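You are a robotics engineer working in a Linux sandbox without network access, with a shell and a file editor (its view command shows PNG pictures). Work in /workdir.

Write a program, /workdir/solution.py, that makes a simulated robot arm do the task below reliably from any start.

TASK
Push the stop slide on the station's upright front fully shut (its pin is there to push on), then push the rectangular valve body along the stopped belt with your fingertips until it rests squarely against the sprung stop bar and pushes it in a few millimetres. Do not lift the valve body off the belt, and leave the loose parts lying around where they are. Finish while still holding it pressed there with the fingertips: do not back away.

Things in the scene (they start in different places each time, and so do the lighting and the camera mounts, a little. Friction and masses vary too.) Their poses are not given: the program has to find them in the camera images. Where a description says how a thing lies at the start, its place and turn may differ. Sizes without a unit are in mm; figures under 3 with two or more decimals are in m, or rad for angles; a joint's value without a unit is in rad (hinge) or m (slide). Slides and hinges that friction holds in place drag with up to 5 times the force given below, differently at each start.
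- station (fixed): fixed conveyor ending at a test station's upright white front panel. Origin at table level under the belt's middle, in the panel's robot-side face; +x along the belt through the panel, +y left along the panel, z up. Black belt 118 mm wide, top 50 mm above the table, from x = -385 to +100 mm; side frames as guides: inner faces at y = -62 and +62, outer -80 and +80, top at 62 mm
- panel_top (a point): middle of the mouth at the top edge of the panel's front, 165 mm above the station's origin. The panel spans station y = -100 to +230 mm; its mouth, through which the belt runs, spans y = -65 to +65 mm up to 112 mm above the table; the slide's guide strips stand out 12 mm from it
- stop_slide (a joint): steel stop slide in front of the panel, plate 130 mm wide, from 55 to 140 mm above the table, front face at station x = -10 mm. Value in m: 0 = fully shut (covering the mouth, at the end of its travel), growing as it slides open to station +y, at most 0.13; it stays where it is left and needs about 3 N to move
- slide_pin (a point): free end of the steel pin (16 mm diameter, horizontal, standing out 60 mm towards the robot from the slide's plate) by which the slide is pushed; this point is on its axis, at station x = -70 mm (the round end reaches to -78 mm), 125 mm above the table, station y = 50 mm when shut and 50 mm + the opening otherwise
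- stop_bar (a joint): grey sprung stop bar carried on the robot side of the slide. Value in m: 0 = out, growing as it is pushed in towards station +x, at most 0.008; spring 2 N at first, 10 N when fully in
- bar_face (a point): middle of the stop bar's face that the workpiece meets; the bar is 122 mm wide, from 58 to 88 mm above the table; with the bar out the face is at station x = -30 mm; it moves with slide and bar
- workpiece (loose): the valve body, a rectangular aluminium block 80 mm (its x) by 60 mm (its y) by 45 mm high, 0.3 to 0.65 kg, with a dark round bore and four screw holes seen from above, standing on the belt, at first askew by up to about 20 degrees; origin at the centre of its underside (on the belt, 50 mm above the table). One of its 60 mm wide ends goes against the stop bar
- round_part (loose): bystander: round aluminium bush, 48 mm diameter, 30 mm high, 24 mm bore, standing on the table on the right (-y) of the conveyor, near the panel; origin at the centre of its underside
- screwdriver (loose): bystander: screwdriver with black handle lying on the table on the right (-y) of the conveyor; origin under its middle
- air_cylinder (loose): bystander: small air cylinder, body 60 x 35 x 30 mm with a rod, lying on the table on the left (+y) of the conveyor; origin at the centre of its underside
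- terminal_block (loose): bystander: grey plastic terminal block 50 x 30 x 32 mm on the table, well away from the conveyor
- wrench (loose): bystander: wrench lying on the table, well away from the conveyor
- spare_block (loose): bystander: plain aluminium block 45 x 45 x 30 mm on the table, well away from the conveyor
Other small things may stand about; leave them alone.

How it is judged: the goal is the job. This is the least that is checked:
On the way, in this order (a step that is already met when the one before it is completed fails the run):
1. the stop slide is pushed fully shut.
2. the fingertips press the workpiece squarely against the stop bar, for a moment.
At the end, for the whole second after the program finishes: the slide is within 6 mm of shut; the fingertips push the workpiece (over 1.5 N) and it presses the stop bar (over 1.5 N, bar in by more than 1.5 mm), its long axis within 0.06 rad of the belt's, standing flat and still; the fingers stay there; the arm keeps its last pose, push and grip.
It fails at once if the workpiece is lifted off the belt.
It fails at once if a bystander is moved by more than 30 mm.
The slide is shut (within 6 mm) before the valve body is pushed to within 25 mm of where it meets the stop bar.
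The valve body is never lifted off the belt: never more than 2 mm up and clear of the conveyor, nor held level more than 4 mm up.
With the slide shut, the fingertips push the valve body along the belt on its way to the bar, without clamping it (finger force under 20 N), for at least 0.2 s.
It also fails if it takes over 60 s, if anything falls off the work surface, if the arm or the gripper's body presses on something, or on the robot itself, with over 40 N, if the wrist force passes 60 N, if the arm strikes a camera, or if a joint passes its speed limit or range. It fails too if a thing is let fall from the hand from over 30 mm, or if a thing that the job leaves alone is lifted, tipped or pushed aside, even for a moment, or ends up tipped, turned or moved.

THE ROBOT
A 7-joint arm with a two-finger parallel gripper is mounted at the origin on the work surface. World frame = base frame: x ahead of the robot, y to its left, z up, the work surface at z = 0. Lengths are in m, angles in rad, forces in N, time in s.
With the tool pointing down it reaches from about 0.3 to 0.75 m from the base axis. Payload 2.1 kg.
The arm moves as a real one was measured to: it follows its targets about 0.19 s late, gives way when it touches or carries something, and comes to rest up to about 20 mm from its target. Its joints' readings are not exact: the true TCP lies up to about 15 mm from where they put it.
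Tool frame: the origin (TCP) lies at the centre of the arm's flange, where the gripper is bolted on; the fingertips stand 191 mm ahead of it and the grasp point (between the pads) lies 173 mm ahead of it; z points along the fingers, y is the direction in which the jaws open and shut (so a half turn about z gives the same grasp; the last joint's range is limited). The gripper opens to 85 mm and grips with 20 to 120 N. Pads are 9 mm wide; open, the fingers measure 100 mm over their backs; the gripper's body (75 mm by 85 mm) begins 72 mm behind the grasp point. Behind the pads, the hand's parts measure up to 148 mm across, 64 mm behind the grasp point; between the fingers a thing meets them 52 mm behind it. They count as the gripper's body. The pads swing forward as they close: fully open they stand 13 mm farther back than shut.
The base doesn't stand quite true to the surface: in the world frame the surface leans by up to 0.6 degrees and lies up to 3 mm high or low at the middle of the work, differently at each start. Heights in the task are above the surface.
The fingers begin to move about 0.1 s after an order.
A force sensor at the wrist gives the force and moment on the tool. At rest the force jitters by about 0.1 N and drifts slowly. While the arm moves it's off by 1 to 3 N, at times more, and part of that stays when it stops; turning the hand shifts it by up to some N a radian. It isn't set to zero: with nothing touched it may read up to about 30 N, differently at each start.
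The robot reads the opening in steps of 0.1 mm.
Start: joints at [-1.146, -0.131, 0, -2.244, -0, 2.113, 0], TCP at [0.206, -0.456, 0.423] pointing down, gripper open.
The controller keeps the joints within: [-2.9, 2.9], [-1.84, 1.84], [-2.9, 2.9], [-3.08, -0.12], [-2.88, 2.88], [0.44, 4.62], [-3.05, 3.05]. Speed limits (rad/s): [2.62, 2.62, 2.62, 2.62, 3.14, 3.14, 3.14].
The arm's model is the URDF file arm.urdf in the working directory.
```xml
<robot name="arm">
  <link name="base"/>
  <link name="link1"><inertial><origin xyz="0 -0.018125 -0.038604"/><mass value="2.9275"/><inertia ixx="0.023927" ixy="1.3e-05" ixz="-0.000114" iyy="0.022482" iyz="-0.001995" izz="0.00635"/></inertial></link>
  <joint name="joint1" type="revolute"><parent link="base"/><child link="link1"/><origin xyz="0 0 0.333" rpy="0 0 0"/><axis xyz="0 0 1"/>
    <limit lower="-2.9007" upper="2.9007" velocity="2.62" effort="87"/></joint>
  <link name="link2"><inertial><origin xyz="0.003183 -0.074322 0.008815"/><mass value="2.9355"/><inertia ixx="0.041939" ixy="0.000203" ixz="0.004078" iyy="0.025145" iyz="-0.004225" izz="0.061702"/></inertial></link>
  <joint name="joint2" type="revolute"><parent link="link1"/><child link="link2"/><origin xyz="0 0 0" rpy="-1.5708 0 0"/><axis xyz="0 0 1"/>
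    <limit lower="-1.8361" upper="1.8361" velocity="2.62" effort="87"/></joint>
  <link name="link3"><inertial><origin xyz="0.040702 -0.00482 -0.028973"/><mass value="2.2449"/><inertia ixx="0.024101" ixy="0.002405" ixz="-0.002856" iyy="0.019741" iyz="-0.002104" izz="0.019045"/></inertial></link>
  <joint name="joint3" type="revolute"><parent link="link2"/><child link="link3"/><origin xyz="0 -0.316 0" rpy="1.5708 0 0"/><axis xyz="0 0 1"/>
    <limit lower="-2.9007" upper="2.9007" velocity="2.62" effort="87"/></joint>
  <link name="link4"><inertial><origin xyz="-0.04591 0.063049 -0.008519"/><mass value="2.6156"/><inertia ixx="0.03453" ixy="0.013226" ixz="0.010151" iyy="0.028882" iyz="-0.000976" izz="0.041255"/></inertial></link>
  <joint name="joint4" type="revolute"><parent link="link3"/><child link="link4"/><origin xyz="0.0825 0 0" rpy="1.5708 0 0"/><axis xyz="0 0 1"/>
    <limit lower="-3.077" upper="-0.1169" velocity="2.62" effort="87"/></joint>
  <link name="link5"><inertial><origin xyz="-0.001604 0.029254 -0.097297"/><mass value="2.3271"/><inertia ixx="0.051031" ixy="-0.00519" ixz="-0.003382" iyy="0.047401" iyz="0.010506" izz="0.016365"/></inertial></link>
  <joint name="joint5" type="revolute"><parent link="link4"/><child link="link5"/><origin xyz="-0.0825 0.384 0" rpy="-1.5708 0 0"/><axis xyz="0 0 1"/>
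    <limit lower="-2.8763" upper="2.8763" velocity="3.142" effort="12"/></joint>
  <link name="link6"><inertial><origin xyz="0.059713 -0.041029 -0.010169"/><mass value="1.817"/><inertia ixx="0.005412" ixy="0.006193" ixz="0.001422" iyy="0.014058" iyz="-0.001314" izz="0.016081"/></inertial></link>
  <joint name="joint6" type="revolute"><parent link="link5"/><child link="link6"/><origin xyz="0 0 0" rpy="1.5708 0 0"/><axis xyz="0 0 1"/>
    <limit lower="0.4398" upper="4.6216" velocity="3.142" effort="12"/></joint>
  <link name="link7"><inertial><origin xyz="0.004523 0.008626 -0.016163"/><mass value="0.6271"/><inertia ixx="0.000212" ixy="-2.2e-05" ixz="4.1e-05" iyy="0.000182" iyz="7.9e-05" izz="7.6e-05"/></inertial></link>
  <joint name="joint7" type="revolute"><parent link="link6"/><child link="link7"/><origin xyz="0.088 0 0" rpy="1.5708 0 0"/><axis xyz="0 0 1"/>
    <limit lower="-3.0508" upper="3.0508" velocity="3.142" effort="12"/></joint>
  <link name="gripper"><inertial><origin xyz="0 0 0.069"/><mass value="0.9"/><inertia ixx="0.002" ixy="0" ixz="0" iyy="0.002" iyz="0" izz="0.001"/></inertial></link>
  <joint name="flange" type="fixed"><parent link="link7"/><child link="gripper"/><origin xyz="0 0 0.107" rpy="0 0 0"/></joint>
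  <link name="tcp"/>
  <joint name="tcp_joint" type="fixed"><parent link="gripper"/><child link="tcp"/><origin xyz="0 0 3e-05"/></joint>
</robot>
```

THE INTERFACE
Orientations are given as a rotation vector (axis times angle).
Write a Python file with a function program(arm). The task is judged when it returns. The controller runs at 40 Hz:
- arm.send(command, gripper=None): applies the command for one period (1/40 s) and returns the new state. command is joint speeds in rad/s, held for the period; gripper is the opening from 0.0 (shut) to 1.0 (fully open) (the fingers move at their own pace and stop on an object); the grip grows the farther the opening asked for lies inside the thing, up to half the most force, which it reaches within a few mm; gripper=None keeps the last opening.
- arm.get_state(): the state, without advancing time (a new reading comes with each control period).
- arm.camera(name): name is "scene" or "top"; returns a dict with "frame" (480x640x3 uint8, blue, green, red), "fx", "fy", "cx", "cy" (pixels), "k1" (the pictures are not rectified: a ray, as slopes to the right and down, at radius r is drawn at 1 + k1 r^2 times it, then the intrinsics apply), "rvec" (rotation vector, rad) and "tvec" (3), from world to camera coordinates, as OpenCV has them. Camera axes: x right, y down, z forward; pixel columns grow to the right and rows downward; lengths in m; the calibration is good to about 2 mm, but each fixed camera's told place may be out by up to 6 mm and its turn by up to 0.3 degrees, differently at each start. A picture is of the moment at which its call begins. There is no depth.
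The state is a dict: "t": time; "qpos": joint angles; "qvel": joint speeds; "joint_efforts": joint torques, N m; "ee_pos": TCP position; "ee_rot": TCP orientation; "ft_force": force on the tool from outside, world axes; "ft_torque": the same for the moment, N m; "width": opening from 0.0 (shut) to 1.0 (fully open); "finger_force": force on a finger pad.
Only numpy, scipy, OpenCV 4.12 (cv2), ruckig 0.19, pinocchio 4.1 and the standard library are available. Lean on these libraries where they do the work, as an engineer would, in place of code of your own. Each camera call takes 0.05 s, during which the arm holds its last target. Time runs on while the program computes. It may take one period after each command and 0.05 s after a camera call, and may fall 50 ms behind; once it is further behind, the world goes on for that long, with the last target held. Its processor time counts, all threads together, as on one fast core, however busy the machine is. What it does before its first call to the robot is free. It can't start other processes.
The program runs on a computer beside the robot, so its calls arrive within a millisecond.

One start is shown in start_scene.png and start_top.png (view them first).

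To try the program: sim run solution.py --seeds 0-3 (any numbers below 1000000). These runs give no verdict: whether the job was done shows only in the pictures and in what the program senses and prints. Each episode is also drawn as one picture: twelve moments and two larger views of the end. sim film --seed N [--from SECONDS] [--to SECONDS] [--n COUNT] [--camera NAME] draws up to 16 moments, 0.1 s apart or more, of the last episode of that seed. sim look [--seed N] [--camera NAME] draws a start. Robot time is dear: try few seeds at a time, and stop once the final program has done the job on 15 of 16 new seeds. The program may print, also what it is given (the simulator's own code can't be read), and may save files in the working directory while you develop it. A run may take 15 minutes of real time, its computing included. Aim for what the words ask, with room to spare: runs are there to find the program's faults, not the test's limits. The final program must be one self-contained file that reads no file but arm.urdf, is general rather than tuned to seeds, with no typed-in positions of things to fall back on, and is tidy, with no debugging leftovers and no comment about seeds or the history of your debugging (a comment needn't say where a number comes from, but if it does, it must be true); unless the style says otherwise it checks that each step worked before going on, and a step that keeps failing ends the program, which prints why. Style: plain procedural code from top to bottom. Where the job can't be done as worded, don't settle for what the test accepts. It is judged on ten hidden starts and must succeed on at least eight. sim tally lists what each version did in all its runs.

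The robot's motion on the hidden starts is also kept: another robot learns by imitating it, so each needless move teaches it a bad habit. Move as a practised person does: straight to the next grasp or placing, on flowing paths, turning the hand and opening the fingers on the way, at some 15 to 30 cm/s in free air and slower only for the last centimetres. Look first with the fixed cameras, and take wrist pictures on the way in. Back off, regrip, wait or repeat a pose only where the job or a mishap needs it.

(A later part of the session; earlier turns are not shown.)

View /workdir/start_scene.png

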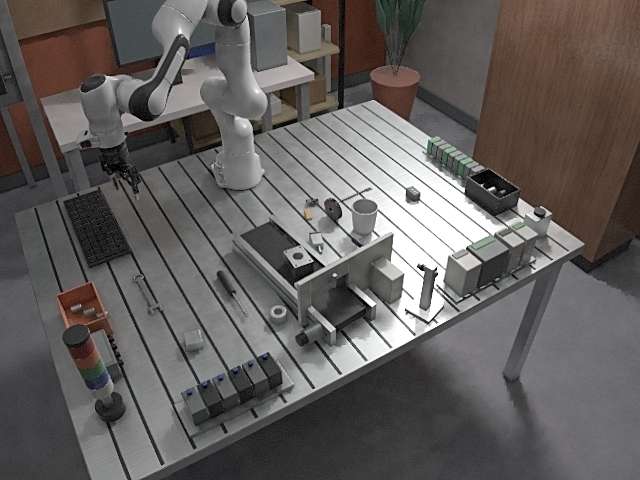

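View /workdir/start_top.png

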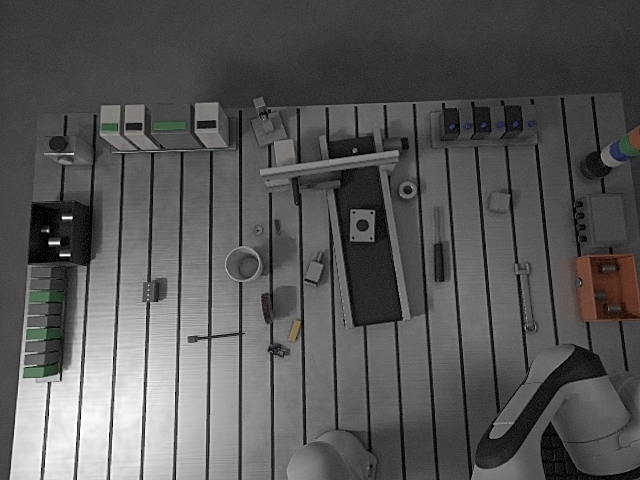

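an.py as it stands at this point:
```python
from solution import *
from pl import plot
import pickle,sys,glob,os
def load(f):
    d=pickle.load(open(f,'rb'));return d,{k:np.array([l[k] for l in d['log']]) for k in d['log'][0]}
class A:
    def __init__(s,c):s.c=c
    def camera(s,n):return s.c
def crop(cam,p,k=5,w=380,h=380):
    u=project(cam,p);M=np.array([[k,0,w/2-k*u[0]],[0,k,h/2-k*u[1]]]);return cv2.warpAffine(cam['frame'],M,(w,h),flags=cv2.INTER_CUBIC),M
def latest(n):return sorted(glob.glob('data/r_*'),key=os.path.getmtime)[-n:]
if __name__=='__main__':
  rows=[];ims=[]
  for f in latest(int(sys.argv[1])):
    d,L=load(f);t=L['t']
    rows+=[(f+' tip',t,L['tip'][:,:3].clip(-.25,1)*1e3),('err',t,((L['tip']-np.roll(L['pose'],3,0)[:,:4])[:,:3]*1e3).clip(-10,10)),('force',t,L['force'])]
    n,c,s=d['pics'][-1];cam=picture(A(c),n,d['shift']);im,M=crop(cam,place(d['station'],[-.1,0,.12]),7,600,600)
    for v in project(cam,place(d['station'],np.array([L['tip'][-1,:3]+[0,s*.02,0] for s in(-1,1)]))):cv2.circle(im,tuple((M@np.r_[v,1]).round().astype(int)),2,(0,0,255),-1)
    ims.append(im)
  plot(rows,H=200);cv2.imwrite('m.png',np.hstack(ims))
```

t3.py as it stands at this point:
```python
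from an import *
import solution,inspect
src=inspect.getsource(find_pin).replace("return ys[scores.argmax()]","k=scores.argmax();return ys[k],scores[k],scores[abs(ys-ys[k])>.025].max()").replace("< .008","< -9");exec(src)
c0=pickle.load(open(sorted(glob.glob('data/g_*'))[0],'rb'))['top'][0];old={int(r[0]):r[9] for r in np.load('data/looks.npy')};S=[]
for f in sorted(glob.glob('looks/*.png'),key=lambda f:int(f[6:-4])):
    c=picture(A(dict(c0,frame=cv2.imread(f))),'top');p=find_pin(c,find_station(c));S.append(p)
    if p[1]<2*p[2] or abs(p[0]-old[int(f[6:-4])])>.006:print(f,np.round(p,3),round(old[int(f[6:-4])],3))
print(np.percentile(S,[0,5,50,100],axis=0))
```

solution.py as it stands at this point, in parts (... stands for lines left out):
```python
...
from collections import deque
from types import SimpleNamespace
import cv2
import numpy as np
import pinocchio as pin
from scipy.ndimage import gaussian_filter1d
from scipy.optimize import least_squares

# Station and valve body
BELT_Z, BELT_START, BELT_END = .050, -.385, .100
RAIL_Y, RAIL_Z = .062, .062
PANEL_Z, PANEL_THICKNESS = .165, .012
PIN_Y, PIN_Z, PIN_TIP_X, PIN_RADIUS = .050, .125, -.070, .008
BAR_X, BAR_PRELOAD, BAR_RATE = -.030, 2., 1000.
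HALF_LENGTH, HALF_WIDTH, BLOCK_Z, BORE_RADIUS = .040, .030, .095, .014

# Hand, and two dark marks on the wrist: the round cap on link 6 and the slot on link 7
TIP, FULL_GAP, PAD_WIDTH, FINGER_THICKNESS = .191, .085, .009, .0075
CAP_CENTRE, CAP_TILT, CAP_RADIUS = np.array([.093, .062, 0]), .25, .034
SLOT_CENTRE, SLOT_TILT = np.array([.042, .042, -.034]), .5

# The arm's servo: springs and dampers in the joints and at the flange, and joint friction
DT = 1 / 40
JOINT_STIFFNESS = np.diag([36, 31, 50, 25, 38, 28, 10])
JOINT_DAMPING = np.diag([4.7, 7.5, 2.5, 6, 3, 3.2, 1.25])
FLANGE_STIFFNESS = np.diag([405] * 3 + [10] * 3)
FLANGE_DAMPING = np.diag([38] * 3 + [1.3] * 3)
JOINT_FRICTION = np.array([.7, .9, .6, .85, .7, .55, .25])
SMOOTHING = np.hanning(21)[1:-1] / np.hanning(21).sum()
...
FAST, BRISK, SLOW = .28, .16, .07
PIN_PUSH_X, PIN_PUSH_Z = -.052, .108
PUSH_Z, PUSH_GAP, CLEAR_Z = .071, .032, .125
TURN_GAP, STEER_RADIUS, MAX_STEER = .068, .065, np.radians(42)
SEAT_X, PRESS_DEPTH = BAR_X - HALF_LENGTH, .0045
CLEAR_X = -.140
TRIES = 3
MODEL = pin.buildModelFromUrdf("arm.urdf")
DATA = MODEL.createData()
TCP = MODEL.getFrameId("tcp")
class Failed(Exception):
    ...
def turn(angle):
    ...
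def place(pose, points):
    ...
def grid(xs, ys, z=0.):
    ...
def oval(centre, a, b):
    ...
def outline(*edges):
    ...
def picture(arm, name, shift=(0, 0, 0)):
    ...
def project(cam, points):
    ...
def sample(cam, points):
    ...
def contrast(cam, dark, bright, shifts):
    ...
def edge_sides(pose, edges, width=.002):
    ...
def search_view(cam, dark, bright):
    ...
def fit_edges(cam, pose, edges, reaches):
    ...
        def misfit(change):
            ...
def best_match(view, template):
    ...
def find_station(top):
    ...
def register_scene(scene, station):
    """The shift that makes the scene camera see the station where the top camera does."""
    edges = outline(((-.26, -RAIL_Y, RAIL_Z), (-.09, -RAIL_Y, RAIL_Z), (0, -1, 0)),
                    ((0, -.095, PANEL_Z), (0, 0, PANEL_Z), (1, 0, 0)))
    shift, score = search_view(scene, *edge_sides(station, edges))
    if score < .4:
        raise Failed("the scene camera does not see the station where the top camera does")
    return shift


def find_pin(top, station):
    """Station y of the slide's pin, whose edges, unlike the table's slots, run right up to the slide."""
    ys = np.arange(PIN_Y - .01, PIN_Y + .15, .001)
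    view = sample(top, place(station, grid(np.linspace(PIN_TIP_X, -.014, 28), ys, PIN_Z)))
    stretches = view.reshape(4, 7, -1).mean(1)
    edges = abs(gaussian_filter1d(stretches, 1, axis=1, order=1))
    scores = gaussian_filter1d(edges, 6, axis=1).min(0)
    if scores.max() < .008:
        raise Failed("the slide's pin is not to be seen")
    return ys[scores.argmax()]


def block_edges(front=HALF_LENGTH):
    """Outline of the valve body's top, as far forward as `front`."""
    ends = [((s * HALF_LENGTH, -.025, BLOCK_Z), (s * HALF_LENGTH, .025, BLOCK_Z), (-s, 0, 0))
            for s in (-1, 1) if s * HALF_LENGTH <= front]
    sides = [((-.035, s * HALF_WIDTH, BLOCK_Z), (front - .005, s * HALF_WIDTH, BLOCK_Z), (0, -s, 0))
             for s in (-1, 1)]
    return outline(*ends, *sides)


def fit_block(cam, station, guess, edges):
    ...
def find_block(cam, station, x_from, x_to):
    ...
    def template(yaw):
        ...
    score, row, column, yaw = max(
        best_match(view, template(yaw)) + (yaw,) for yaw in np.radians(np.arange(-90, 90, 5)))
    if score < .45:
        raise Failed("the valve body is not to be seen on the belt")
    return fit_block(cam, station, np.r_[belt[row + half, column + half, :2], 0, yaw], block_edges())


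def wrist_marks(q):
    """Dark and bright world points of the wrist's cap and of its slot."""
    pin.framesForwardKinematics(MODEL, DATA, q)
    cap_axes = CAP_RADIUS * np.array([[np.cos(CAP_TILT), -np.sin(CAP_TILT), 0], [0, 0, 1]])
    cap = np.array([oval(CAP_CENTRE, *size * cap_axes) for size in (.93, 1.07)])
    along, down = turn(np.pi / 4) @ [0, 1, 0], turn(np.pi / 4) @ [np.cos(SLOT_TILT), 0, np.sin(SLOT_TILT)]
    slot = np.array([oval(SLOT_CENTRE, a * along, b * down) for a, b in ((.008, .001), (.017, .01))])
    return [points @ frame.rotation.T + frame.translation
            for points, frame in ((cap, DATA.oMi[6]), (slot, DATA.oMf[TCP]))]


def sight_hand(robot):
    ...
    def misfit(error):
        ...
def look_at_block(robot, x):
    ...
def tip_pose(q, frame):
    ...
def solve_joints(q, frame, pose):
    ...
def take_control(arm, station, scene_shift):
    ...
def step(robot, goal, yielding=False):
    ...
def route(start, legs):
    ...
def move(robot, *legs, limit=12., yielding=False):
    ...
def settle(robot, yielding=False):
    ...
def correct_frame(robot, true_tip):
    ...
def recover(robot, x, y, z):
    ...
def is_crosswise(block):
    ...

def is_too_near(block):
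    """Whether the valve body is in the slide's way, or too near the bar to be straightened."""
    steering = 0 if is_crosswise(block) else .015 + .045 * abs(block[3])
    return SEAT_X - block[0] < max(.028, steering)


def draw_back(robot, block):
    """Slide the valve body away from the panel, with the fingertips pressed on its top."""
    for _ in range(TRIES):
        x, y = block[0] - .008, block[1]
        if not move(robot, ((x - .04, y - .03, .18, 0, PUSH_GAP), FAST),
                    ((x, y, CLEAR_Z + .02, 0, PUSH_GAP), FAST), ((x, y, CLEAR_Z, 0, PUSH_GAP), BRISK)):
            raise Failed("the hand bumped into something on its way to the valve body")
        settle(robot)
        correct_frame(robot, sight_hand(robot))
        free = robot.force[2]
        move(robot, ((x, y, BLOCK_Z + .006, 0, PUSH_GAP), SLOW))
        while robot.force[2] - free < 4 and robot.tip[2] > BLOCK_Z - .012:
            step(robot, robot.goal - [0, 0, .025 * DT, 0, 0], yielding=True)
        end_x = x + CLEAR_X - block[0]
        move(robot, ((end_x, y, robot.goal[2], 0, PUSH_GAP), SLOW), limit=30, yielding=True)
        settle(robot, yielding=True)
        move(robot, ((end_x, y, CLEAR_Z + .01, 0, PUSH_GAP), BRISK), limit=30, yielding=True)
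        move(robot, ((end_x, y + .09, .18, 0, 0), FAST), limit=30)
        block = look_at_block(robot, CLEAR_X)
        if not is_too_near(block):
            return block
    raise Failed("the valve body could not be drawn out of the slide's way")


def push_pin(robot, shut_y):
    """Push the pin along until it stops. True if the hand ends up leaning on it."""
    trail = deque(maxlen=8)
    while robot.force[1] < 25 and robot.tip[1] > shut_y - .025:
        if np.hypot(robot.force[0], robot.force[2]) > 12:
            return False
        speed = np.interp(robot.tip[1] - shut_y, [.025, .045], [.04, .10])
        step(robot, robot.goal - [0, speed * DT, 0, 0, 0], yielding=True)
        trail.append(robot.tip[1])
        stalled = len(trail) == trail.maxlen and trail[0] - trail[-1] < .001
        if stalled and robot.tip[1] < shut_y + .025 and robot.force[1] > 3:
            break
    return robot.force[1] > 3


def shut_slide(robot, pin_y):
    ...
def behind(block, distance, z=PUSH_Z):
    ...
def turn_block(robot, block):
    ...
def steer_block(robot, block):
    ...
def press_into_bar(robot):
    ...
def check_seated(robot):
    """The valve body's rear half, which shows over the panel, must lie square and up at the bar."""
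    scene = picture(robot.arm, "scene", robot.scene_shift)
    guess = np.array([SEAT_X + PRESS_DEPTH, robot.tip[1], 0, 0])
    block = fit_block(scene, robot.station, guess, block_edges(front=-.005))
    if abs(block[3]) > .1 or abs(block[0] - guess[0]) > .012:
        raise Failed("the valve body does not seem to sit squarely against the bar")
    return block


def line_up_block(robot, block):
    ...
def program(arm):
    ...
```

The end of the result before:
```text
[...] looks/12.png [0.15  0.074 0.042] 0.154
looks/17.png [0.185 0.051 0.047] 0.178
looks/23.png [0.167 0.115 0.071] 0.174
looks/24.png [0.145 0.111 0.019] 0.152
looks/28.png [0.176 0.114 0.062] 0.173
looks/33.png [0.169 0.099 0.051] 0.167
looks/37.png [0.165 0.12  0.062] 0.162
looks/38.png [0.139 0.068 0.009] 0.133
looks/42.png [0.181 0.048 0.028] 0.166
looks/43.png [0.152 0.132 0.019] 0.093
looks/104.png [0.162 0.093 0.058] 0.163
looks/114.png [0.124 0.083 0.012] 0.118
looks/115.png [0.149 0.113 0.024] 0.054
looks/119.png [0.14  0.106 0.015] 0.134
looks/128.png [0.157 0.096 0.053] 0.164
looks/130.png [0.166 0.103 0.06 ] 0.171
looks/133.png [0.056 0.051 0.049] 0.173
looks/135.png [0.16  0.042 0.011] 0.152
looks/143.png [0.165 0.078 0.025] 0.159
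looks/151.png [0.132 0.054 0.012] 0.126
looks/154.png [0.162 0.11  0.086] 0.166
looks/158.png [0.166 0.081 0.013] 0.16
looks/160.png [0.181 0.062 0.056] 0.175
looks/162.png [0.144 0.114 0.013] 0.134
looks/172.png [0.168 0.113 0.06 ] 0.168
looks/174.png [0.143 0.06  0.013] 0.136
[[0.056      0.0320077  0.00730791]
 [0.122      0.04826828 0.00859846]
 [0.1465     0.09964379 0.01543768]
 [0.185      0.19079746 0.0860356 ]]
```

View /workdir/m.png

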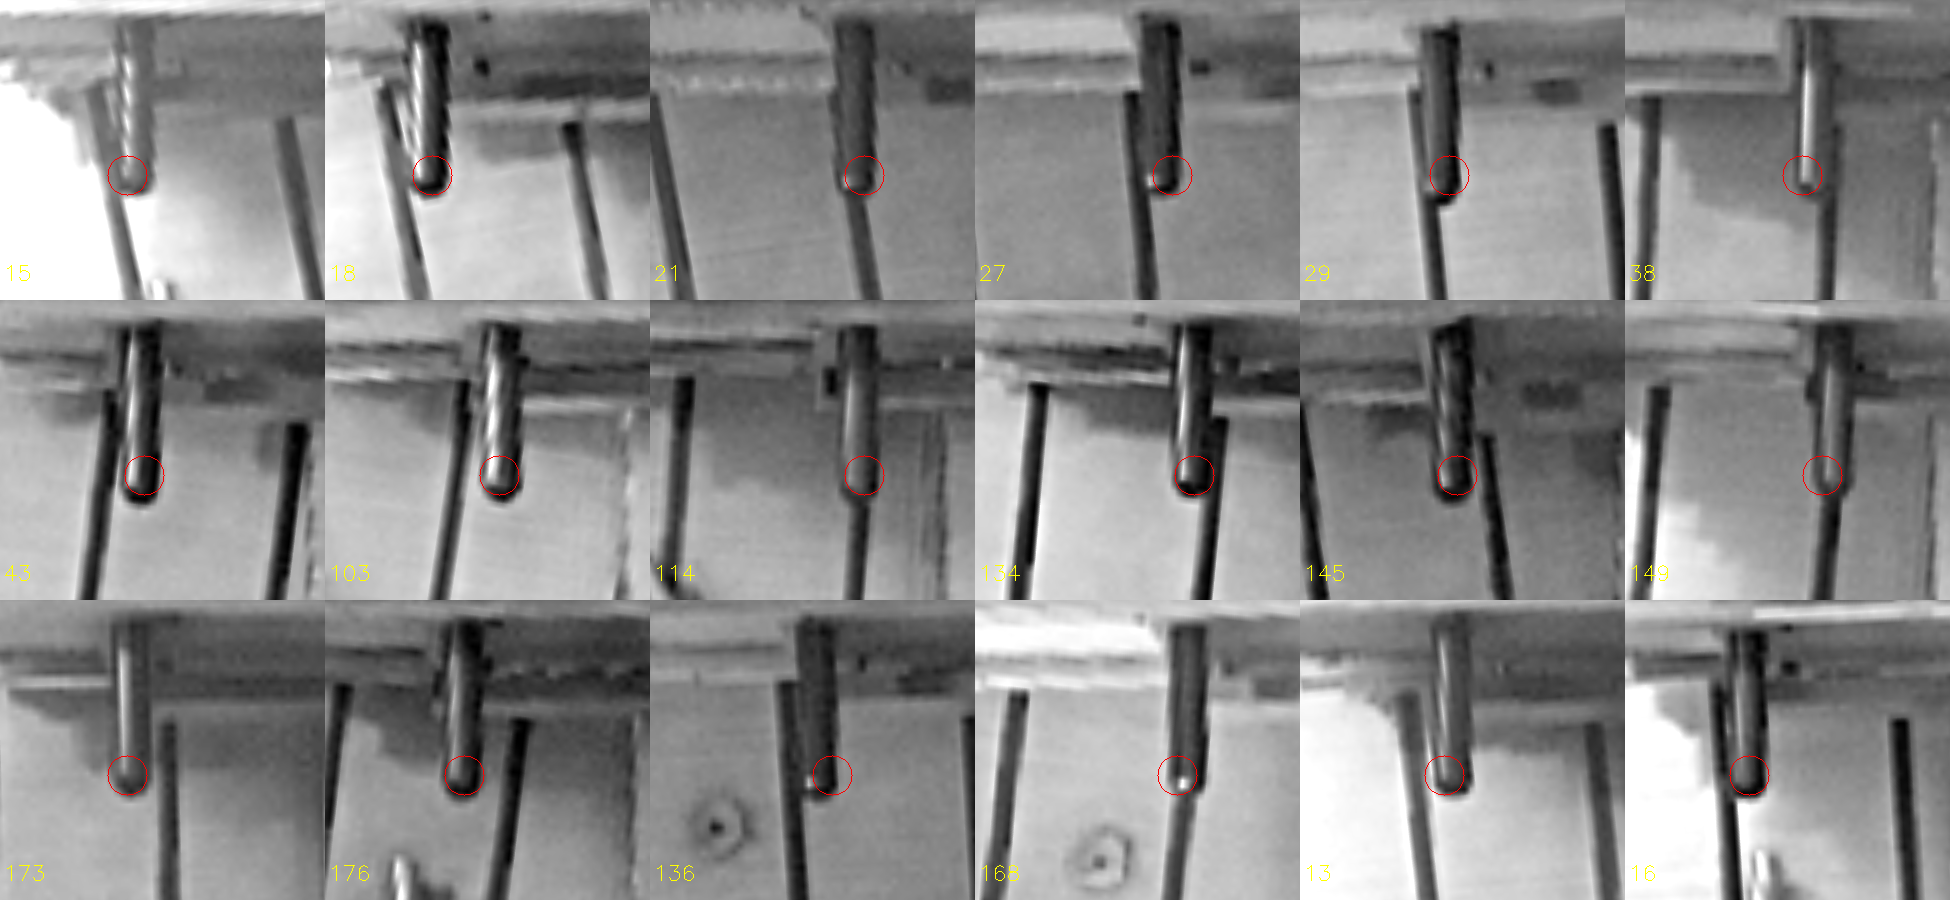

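```bash
cd /workdir; python3 - <<'E'
s=open('solution.py').read()
s=s.replace('''    if scores.max() < .008:
        raise Failed("the slide's pin is not to be seen")
    return ys[scores.argmax()]
''','''    if scores.max() < .018:
        raise Failed("the slide's pin is not to be seen")
    strong = ys[scores > scores.max() / 2]  # the rail can be among these, but always farther in
    return strong[strong > strong[-1] - .03].mean()
''')
open('solution.py','w').write(s)
E
cat > t3.py <<'E'
from an import *
c0=pickle.load(open(sorted(glob.glob('data/g_*'))[0],'rb'))['top'][0];old={int(r[0]):r[9] for r in np.load('data/looks.npy')};S=[]
for f in sorted(glob.glob('looks/*.png'),key=lambda f:int(f[6:-4])):
    c=picture(A(dict(c0,frame=cv2.imread(f))),'top');p=find_pin(c,find_station(c));S.append(p-old[int(f[6:-4])])
    if abs(S[-1])>.006:print(f,round(p,3),round(old[int(f[6:-4])],3))
print(np.percentile(S,[0,5,50,95]))
E
python3 t3.py; cat solution.py rec.py > dev.py; for s in 150 165 9 143; do sim run dev.py --seeds $s; done
```

```text
looks/12.png 0.197 0.154
looks/42.png 0.178 0.166
looks/43.png 0.153 0.093
looks/114.png 0.126 0.118
looks/115.png 0.149 0.054
looks/162.png 0.144 0.134
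[-5.50000000e-03 -3.52500000e-03  5.55111512e-17  5.12500000e-03]
seed 150: ran (18.37 s, 0.05 s of it while the program computed)
  peaks (forces smoothed over 0.04 s; joint_speed as a share of its limit): {'wrist_N': 10.23, 'joint_speed': 0.4}
  printed:
    0.00-0.00 find_station [ 0.6569  0.0625  0.     -0.0693]
    0.00-0.00 find_block [-0.0601 -0.0084  0.      0.1335]
    0.00-0.00 find_pin 0.16450000000000012
    0.00-0.00 register_scene [ 0.0087  0.0028 -0.0068]
    3.12 corr [-5.5495 -5.441  -1.7629]
    6.30-6.30 find_block [-0.1258 -0.0168  0.     -0.2915]
    0.00-6.30 draw_back [-0.1258 -0.0168  0.     -0.2915]
    9.40 corr [-1.2942 -2.884  -0.1726]
    6.30-9.93 shut_slide None
    9.93-11.82 steer_block True
    11.82-14.05 press_into_bar None
    14.05-14.05 check_seated [-0.064  -0.0215  0.      0.0075]
    Done: the slide is shut and the valve body is held against the stop bar.
    data/r_656_62.pkl end tip [-0.1104 -0.0211  0.0711  0.0093] F [-7.6 -0.7  1.4]
    AUDIT
    14.60-14.60 find_block [-0.0706 -0.0231  0.     -0.0015]
seed 150 drawn, picture: /workdir/pics/film_12_150.png
1 run
seed 165: ran (12.26 s, 0.06 s of it while the program computed)
  peaks (forces smoothed over 0.04 s; joint_speed as a share of its limit): {'wrist_N': 7.95, 'joint_speed': 0.29}
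  printed:
    0.00-0.00 find_station [0.6807 0.0055 0.     0.173 ]
    0.00-0.00 find_block [-0.072  -0.      0.     -1.3639]
    0.00-0.00 find_pin 0.11750000000000008
    0.00-0.00 register_scene [-0.0234 -0.0168  0.014 ]
    2.98 corr [  4.7664   2.8814 -12.1123]
    Stopped: the valve body is not to be seen on the belt
    data/r_680_5.pkl end tip [-0.1502  0.0182  0.1446  0.0019] F [-0.1 -0.9 -0.6]
    AUDIT
    6.86-6.86 find_block [-0.1222 -0.0146  0.      1.275 ]
seed 165 drawn, picture: /workdir/pics/film_13_165.png
1 run
seed 9: ran (15.0 s, 0.05 s of it while the program computed)
  peaks (forces smoothed over 0.04 s; joint_speed as a share of its limit): {'wrist_N': 11.21, 'joint_speed': 0.58}
  printed:
    0.00-0.00 find_station [0.6276 0.0698 0.     0.1073]
    0.00-0.00 find_block [-0.1038  0.0019  0.     -1.3053]
    0.00-0.00 find_pin 0.1480000000000001
    0.00-0.00 register_scene [-0.005   0.      0.0051]
    5.38 corr [ 3.296  -2.8331 -1.2698]
    0.00-5.95 shut_slide None
    5.95-10.95 turn_block True
    Stopped: the valve body is not to be seen on the belt
    data/r_627_69.pkl end tip [-0.2028 -0.001   0.0658  0.0187] F [-0.5  0.3  0.2]
    AUDIT
    11.50-11.50 find_block [-0.1528  0.006   0.      0.0307]
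seed 9 drawn, picture: /workdir/pics/film_14_9.png
1 run
seed 143: ran (15.05 s, 0.05 s of it while the program computed)
  peaks (forces smoothed over 0.04 s; joint_speed as a share of its limit): {'wrist_N': 11.05, 'joint_speed': 0.39}
  printed:
    0.00-0.00 find_station [0.6381 0.0368 0.     0.0594]
    0.00-0.00 find_block [-0.1323 -0.0007  0.      0.6475]
    0.00-0.00 find_pin 0.15600000000000008
    0.00-0.00 register_scene [ 0.0027 -0.0054 -0.0059]
    5.42 corr [ 1.2715 -1.345  -0.4289]
    0.00-5.97 shut_slide None
    5.97-8.53 steer_block True
    8.53-10.62 press_into_bar None
    10.62-10.62 check_seated [-0.0656  0.0134  0.     -0.0405]
    Done: the slide is shut and the valve body is held against the stop bar.
    data/r_638_36.pkl end tip [-0.1092  0.0142  0.0716 -0.0141] F [-7.1 -0.5  2. ]
    AUDIT
    11.18-11.18 find_block [-0.0717  0.0089  0.     -0.0225]
seed 143 drawn, picture: /workdir/pics/film_15_143.png
1 run
```

```bash
cd /workdir; python3 an.py 4; cat > t5.py <<'E'
from an import *
ims=[]
for f in latest(4):
    d,L=load(f);row=[]
    sc=[c for n,c,s in d['pics'] if n=='scene']
    for c in (sc[0],sc[1],sc[-2],sc[-1]):
        cam=picture(A(c),'scene',d['shift']);im,M=crop(cam,place(d['station'],[-.13,0,.13]),4.5,400,440);row.append(im)
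    row.append(crop(d['audit'],place(d['station'],[-.08,0,.1]),4.5,400,440)[0]);ims.append(np.hstack(row))
cv2.imwrite('m.png',np.vstack(ims))
E
python3 t5.py
```

View /workdir/m.png

View /workdir/p.png

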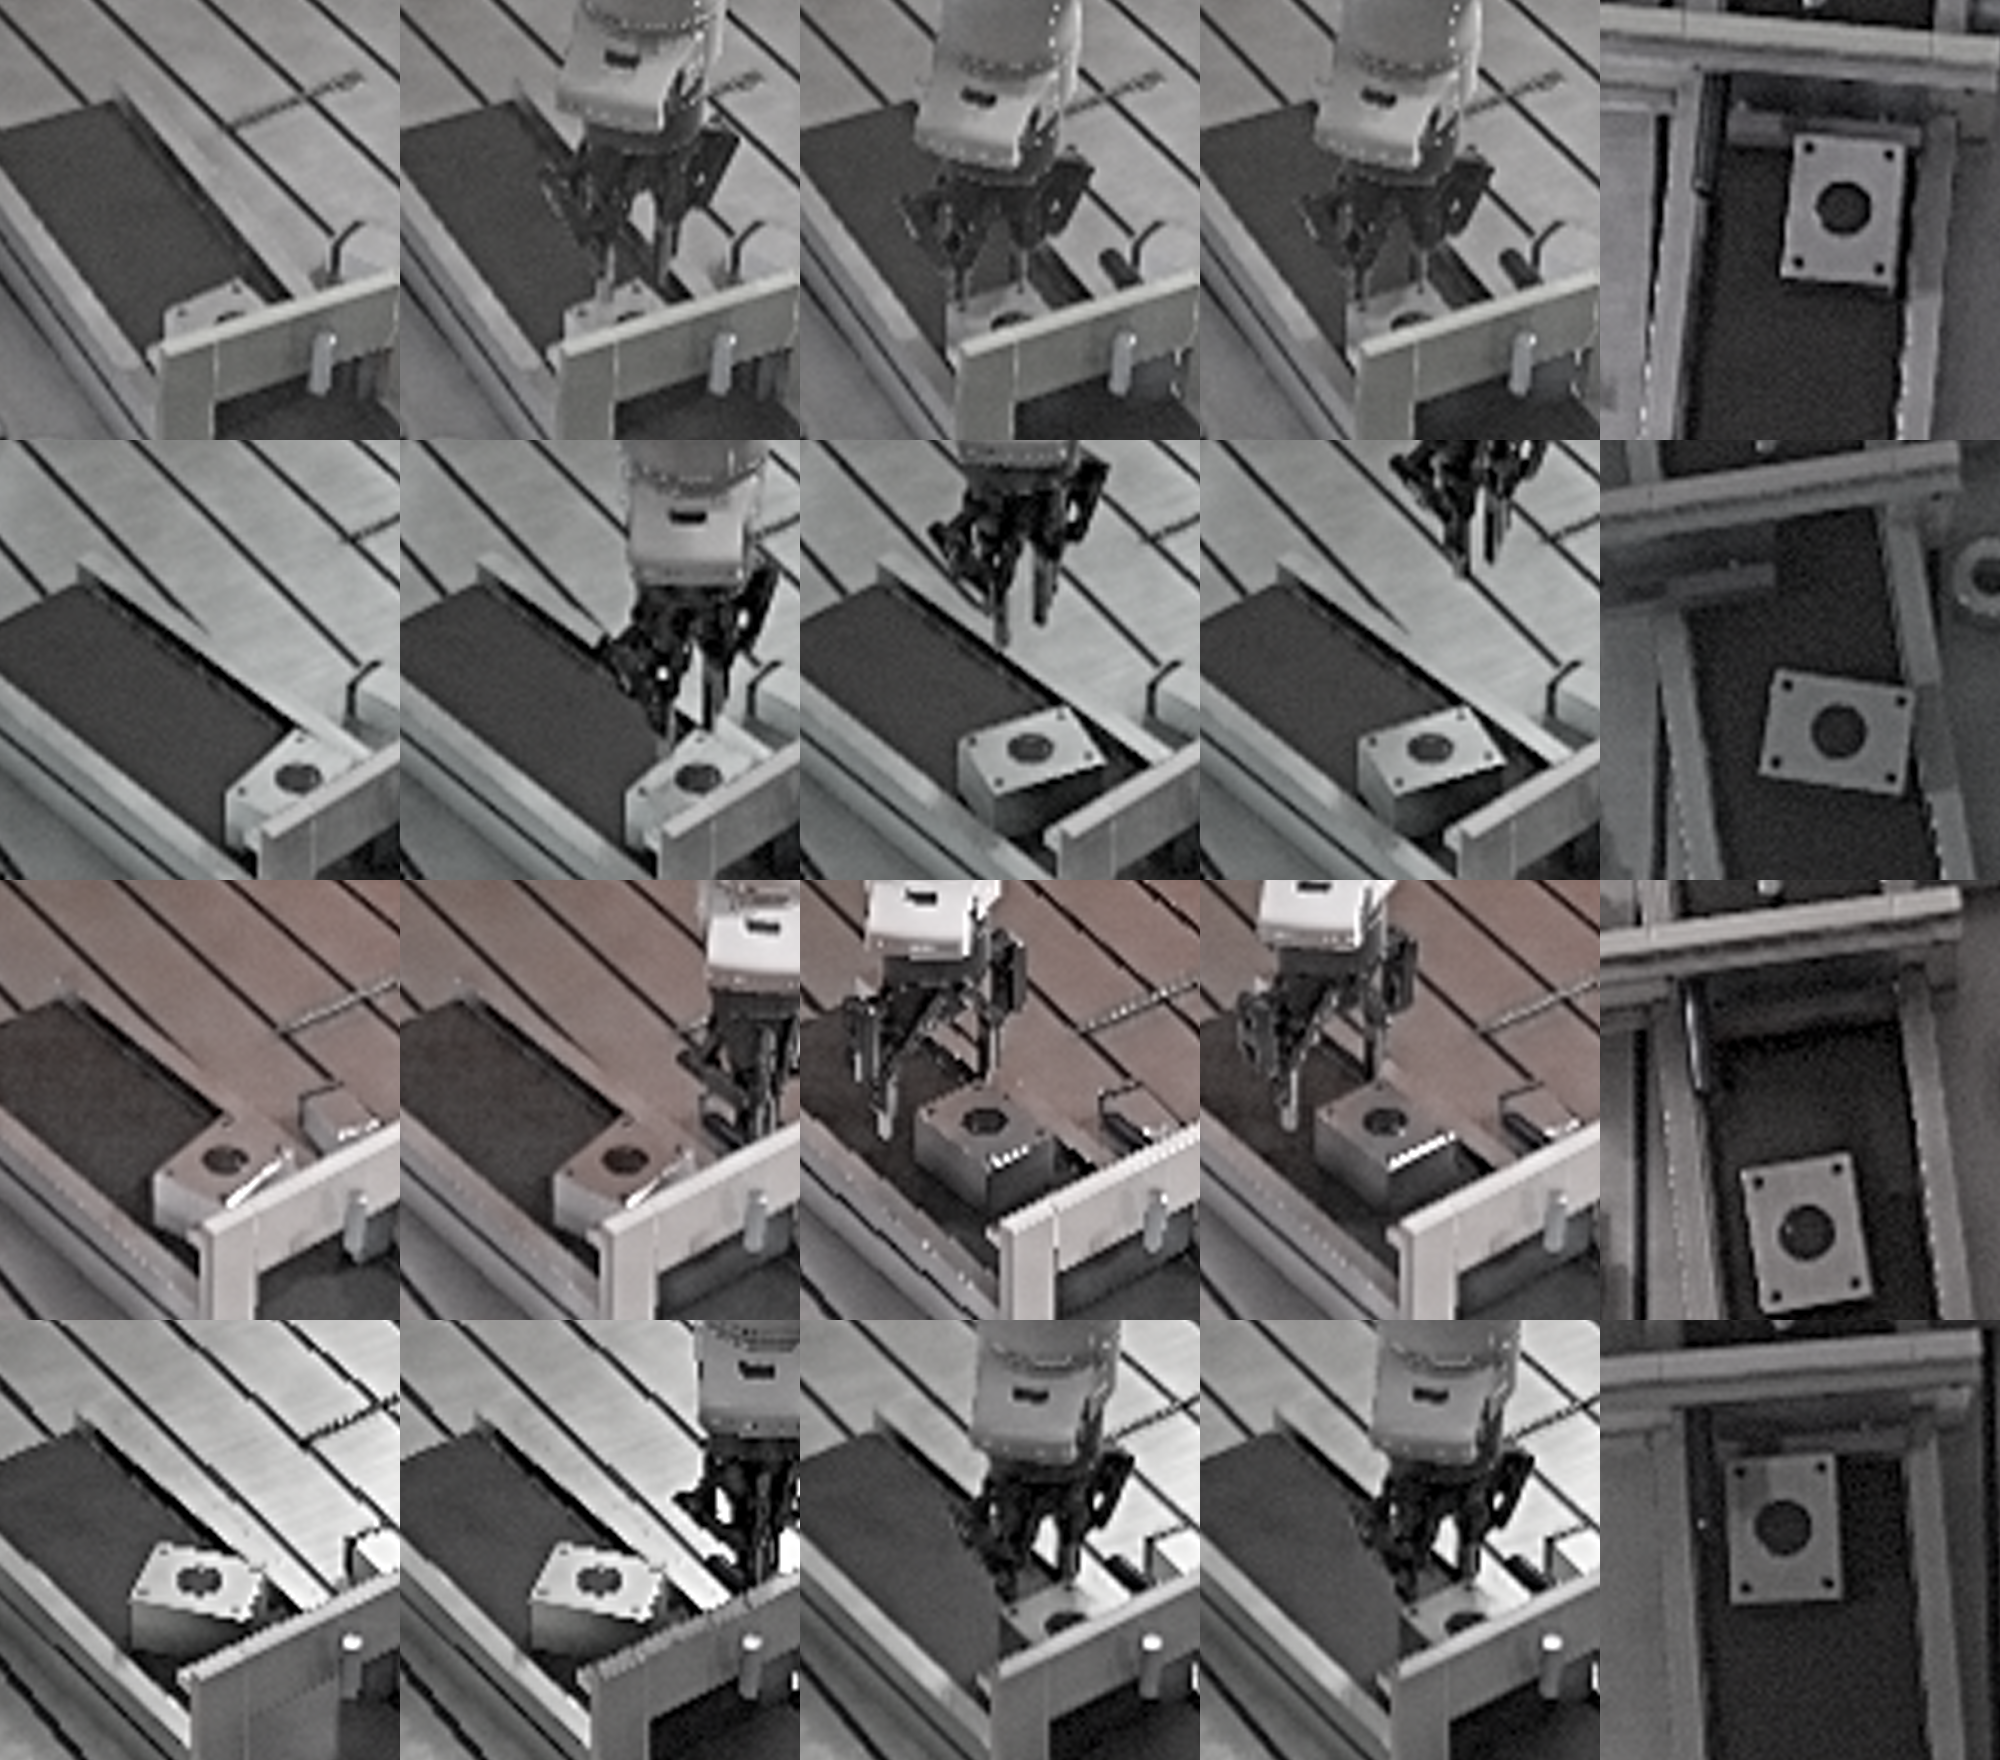

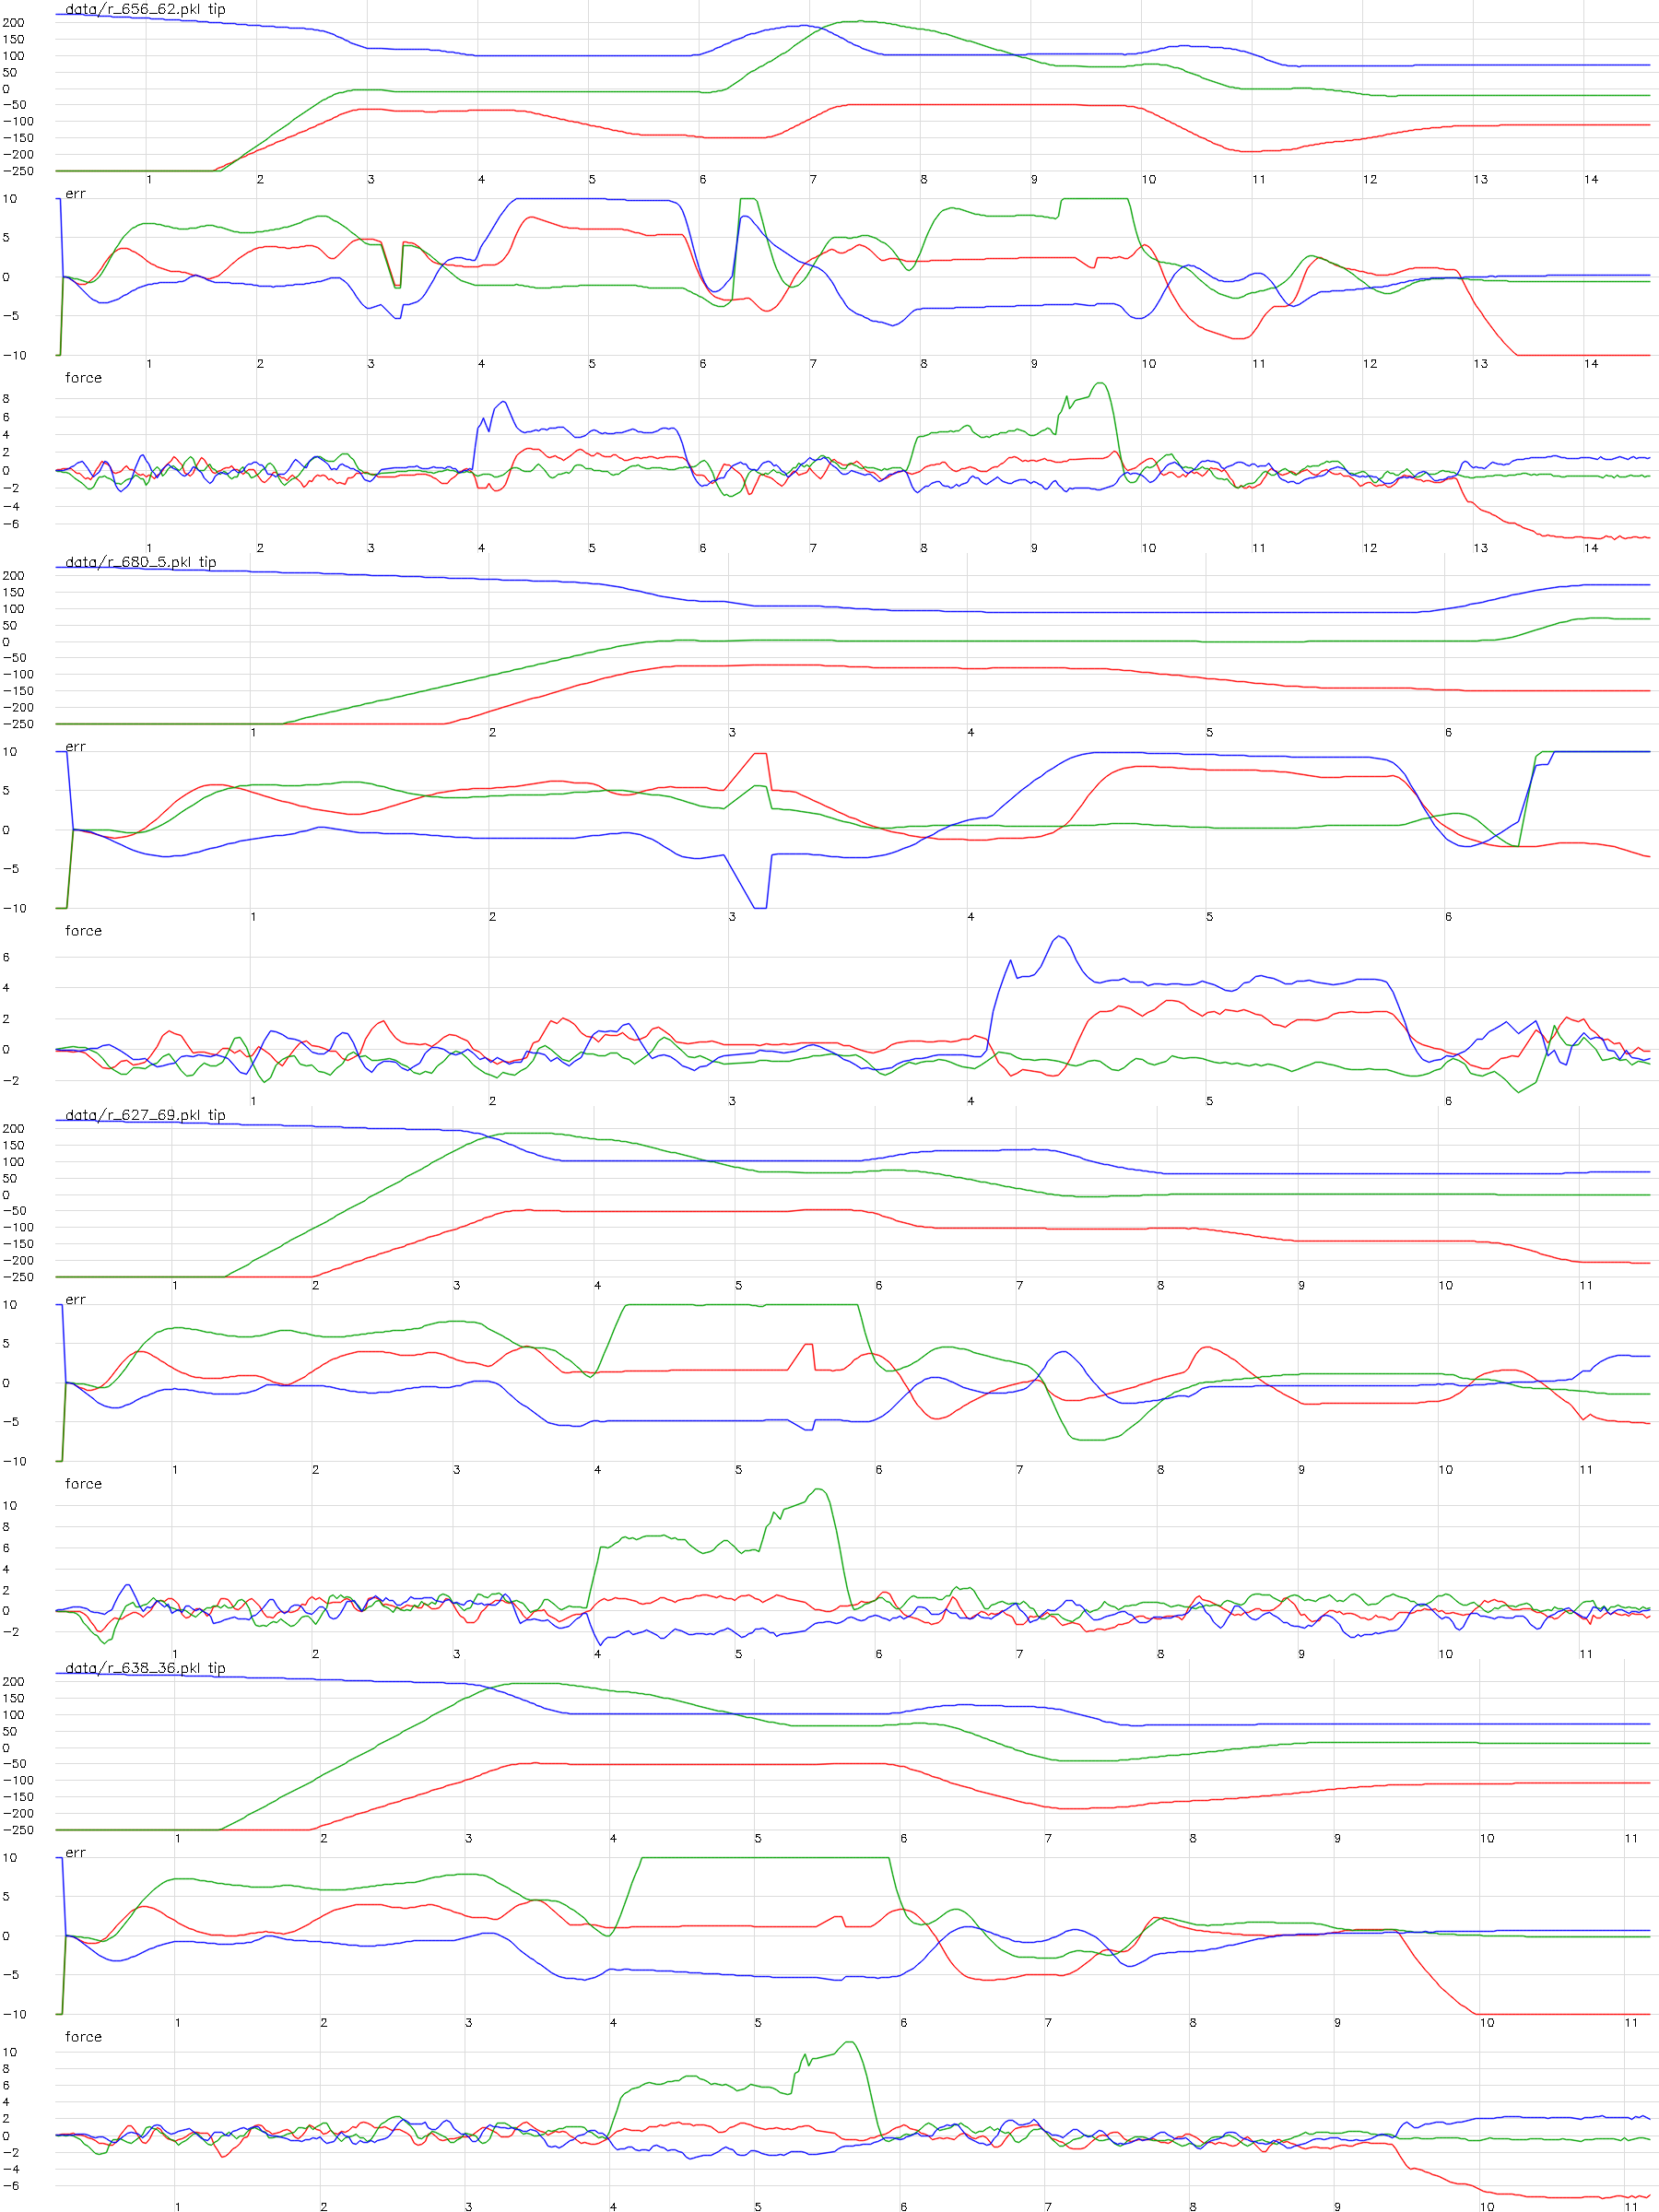

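```bash
cd /workdir; python3 - <<'E'
s=open('solution.py').read()
a=s.index('def block_edges');b=s.index('def wrist_marks')
s=s[:a]+'''def block_pattern():
    """Dark and bright points on the valve body's top: its bore, screw holes and outline."""
    flat = np.eye(3)[:2]
    dark, bright = ([oval([0, 0, BLOCK_Z], *radius * flat)] for radius in (BORE_RADIUS - .003, BORE_RADIUS + .003))
    for hole in grid([-HOLE_X, HOLE_X], [-HOLE_Y, HOLE_Y], BLOCK_Z).reshape(-1, 3):
        dark.append(oval(hole, *.001 * flat)[::2])
        bright.append(oval(hole, *.006 * flat)[::2])
    ends = [((s * HALF_LENGTH, -.025, BLOCK_Z), (s * HALF_LENGTH, .025, BLOCK_Z), (-s, 0, 0)) for s in (-1, 1)]
    sides = [((-.035, s * HALF_WIDTH, BLOCK_Z), (.035, s * HALF_WIDTH, BLOCK_Z), (0, -s, 0)) for s in (-1, 1)]
    outside, inside = edge_sides(np.zeros(4), outline(*ends, *sides))
    return np.vstack(dark + [outside]), np.vstack(bright + [inside])


def match_block(cam, station, pattern, pose, stages):
    """The best score and pose for the pattern near `pose`. A stage is (reach, turn, number of turns)."""
    for reach, spread, count in stages:
        steps = np.linspace(-reach, reach, 7)
        shifts = grid(steps, steps).reshape(-1, 3)
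        candidates = []
        for yaw in pose[3] + np.linspace(-spread, spread, count):
            dark, bright = (place(station, place(np.r_[pose[:3], yaw], points)) for points in pattern)
            scores = contrast(cam, dark, bright, shifts @ turn(station[3]).T)
            candidates.append((scores.max(), np.r_[pose[:3] + shifts[scores.argmax()], yaw]))
        score, pose = max(candidates, key=lambda candidate: candidate[0])
    return score, pose


def find_block(cam, station, x_from, x_to):
    """The valve body's pose in the station's frame, its centre being within this stretch of belt."""
    pattern = block_pattern()
    centres = grid(np.arange(x_from, x_to, .002), np.arange(-.034, .035, .002)).reshape(-1, 3)
    bore = (place(station, points[:32]) for points in pattern)
    centre = centres[contrast(cam, *bore, centres @ turn(station[3]).T).argmax()]
    score, pose = match_block(cam, station, pattern, np.r_[centre, 0], ((.003, np.pi / 2, 31), (.0015, .06, 13)))
    if score < .3:
        raise Failed("the valve body is not to be seen on the belt")
    return pose


'''+s[b:]
s=s.replace(".040, .030, .095, .014\n",".040, .030, .095, .015\nHOLE_X, HOLE_Y = .032, .022\n")
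s=s.replace("PANEL_Z, PANEL_THICKNESS = .165, .012\n","PANEL_Z, PANEL_THICKNESS = .165, .012\nMOUTH_Y, MOUTH_Z = .065, .112\n")
s=s.replace('''    edges = outline(((-.26, -RAIL_Y, RAIL_Z), (-.09, -RAIL_Y, RAIL_Z), (0, -1, 0)),
                    ((0, -.095, PANEL_Z), (0, 0, PANEL_Z), (1, 0, 0)))
''','''    back = PANEL_THICKNESS
    edges = outline(((-.26, -RAIL_Y, RAIL_Z), (-.09, -RAIL_Y, RAIL_Z), (0, -1, 0)),
                    ((back, -RAIL_Y, RAIL_Z), (.08, -RAIL_Y, RAIL_Z), (0, -1, 0)),
                    ((0, -.095, PANEL_Z), (0, 0, PANEL_Z), (1, 0, 0)),
                    ((back, -MOUTH_Y, MOUTH_Z), (back, MOUTH_Y, MOUTH_Z), (0, 0, 1)),
                    ((back, -MOUTH_Y, RAIL_Z), (back, -MOUTH_Y, MOUTH_Z), (0, -1, 0)))
''').replace("search_view(scene, *edge_sides(station, edges))","search_view(scene, *edge_sides(station, edges, .003))")
s=s.replace('''    block = fit_block(scene, robot.station, guess, block_edges(front=-.005))
    if abs(block[3]) > .1 or abs(block[0] - guess[0]) > .012:''','''    dark, bright = block_pattern()
    rear = dark[:, 0] < -.005
    score, block = match_block(scene, robot.station, (dark[rear], bright[rear]), guess,
                               ((.009, .3, 7), (.003, .1, 11), (.001, .03, 7)))
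    if score < .2 or abs(block[3]) > .1 or abs(block[0] - guess[0]) > .01:''')
s=s.replace('''        x, y = block[0] - .008, block[1]''','''        x, y = block[0] - .005, block[1]''')
a=s.index('def draw_back');b=s.index('def push_pin')
s=s[:a]+s[a:b].replace('PUSH_GAP','0')+s[b:]
open('solution.py','w').write(s)
E
cat > t6.py <<'E'
from an import *
import solution as S,time
np.set_printoptions(precision=1,suppress=True,linewidth=170);U=np.array([1e3,1e3,1e3,57.3])
_m=S.match_block;last=[0]
def m(*a):
    r=_m(*a);last[0]=round(float(r[0]),2);return r
S.match_block=m
_s=S.search_view;ls=[]
def sv(*a):
    r=_s(*a);ls.append(round(float(r[1]),2));return r
S.search_view=sv
sets=[(d['top'][0],d['scene'][0],None) for d in(pickle.load(open(f,'rb')) for f in sorted(glob.glob('data/g_*'))[3:])]
for f in latest(99):
    d,L=load(f);sets.append((d['pics'][0][1],d['pics'][1][1],(f,d,L)))
ims=[]
for t,s,x in sets:
    top=picture(A(t),'top');st=find_station(top);t0=time.time();b=find_block(top,st,-.345,-.03);dt=time.time()-t0;s1=last[0];sh=register_scene(picture(A(s),'scene'),st);sc=picture(A(s),'scene',sh)
    try:b2=(find_block(sc,st,b[0]-.035,b[0]+.035)-b)*U
    except Failed:b2=None
    print(x and x[0],b*U,s1,'%.3f'%dt,'reg',sh*1e3,ls[-1],'scene-top',b2,last[0])
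    if x:
        f,d,L=x;c=[c for n,c,_ in d['pics'] if n=='scene'][-1]
        if L['tip'][-1,0]>-.12:
            try:print('     seated',check_seated(SimpleNamespace(arm=A(c),scene_shift=sh,station=st,tip=L['tip'][-1]))*U,last[0])
            except Failed as e:print('    ',e,last[0])
        else:print('     end',find_block(picture(A(c),'scene',sh),st,-.175,-.105)*U,last[0])
        if 'audit' in d:print('     audit',find_block(d['audit'],st,-.2,-.03)*U)
E
python3 t6.py
```

```text
None [-170.5   -1.5    0.   -13.7] 1.0 0.082 reg [ 1.5  0.7 -1. ] 0.91 scene-top [ 2.5 -2.5  0.   0.6] 0.89
None [-145.    -3.5    0.   -13.1] 1.0 0.082 reg [-2.6  3.2  4.7] 0.77 scene-top [-2. -2.  0.  0.] 0.85
None [-172.5   -4.     0.   -18.6] 1.0 0.078 reg [-2.  -3.8 -0.4] 0.96 scene-top [-0.5  0.   0.   1.1] 0.85
data/r_603_148.pkl [-160.5   -2.5    0.    -3.7] 0.99 0.075 reg [ 2.4 -5.6 -6.1] 0.94 scene-top [ 0.  -0.5  0.   0. ] 0.67
     seated [-67.2  -6.3   0.   -0.6] 0.74
data/r_703_-46.pkl [-135.5    9.     0.     9.1] 1.0 0.079 reg [-9.9  2.6 11.4] 0.87 scene-top [ 0.  -1.5  0.   0.6] 0.85
     seated [-67.5   7.9   0.   -1.1] 0.84
data/r_647_-35.pkl [-154.    -1.5    0.   -88.9] 1.0 0.079 reg [-3.7  2.8  5.4] 0.89 scene-top [  2.   -1.5   0.  180.6] 0.81
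     seated [-66.5   3.1   0.   -0.6] 0.7
data/r_656_62.pkl [-60.   -8.5   0.    7.7] 1.0 0.081 reg [ 9.6  3.7 -7.2] 0.87 scene-top [-29.   38.5   0.  -36.6] 0.33
     seated [-65.2 -23.4   0.    0.6] 0.71
     audit [-70.5 -23.    0.    0. ]
data/r_680_5.pkl [-72.   0.   0. -78.] 1.0 0.081 reg [ 2.1  0.3 -2. ] 0.82 scene-top [ 0.5 -3.5  0.   0.6] 0.54
     end [-122.5  -17.     0.    73.2] 0.87
     audit [-122.   -14.5    0.    73.2]
data/r_627_69.pkl [-104.     2.     0.   -74.3] 1.0 0.079 reg [-5.2 -0.8  4.8] 0.88 scene-top [ 1.  -1.   0.   1.1] 0.65
     end [-152.5    5.     0.     1.1] 0.64
     audit [-152.5    6.     0.     1.7]
data/r_638_36.pkl [-132.5   -1.     0.    37.1] 0.99 0.079 reg [ 3.9 -3.5 -5.9] 0.69 scene-top [ 1.  -1.   0.   0.6] 0.81
     seated [-67.5   8.8   0.   -1.7] 0.76
     audit [-71.5   8.5   0.   -1.1]
```

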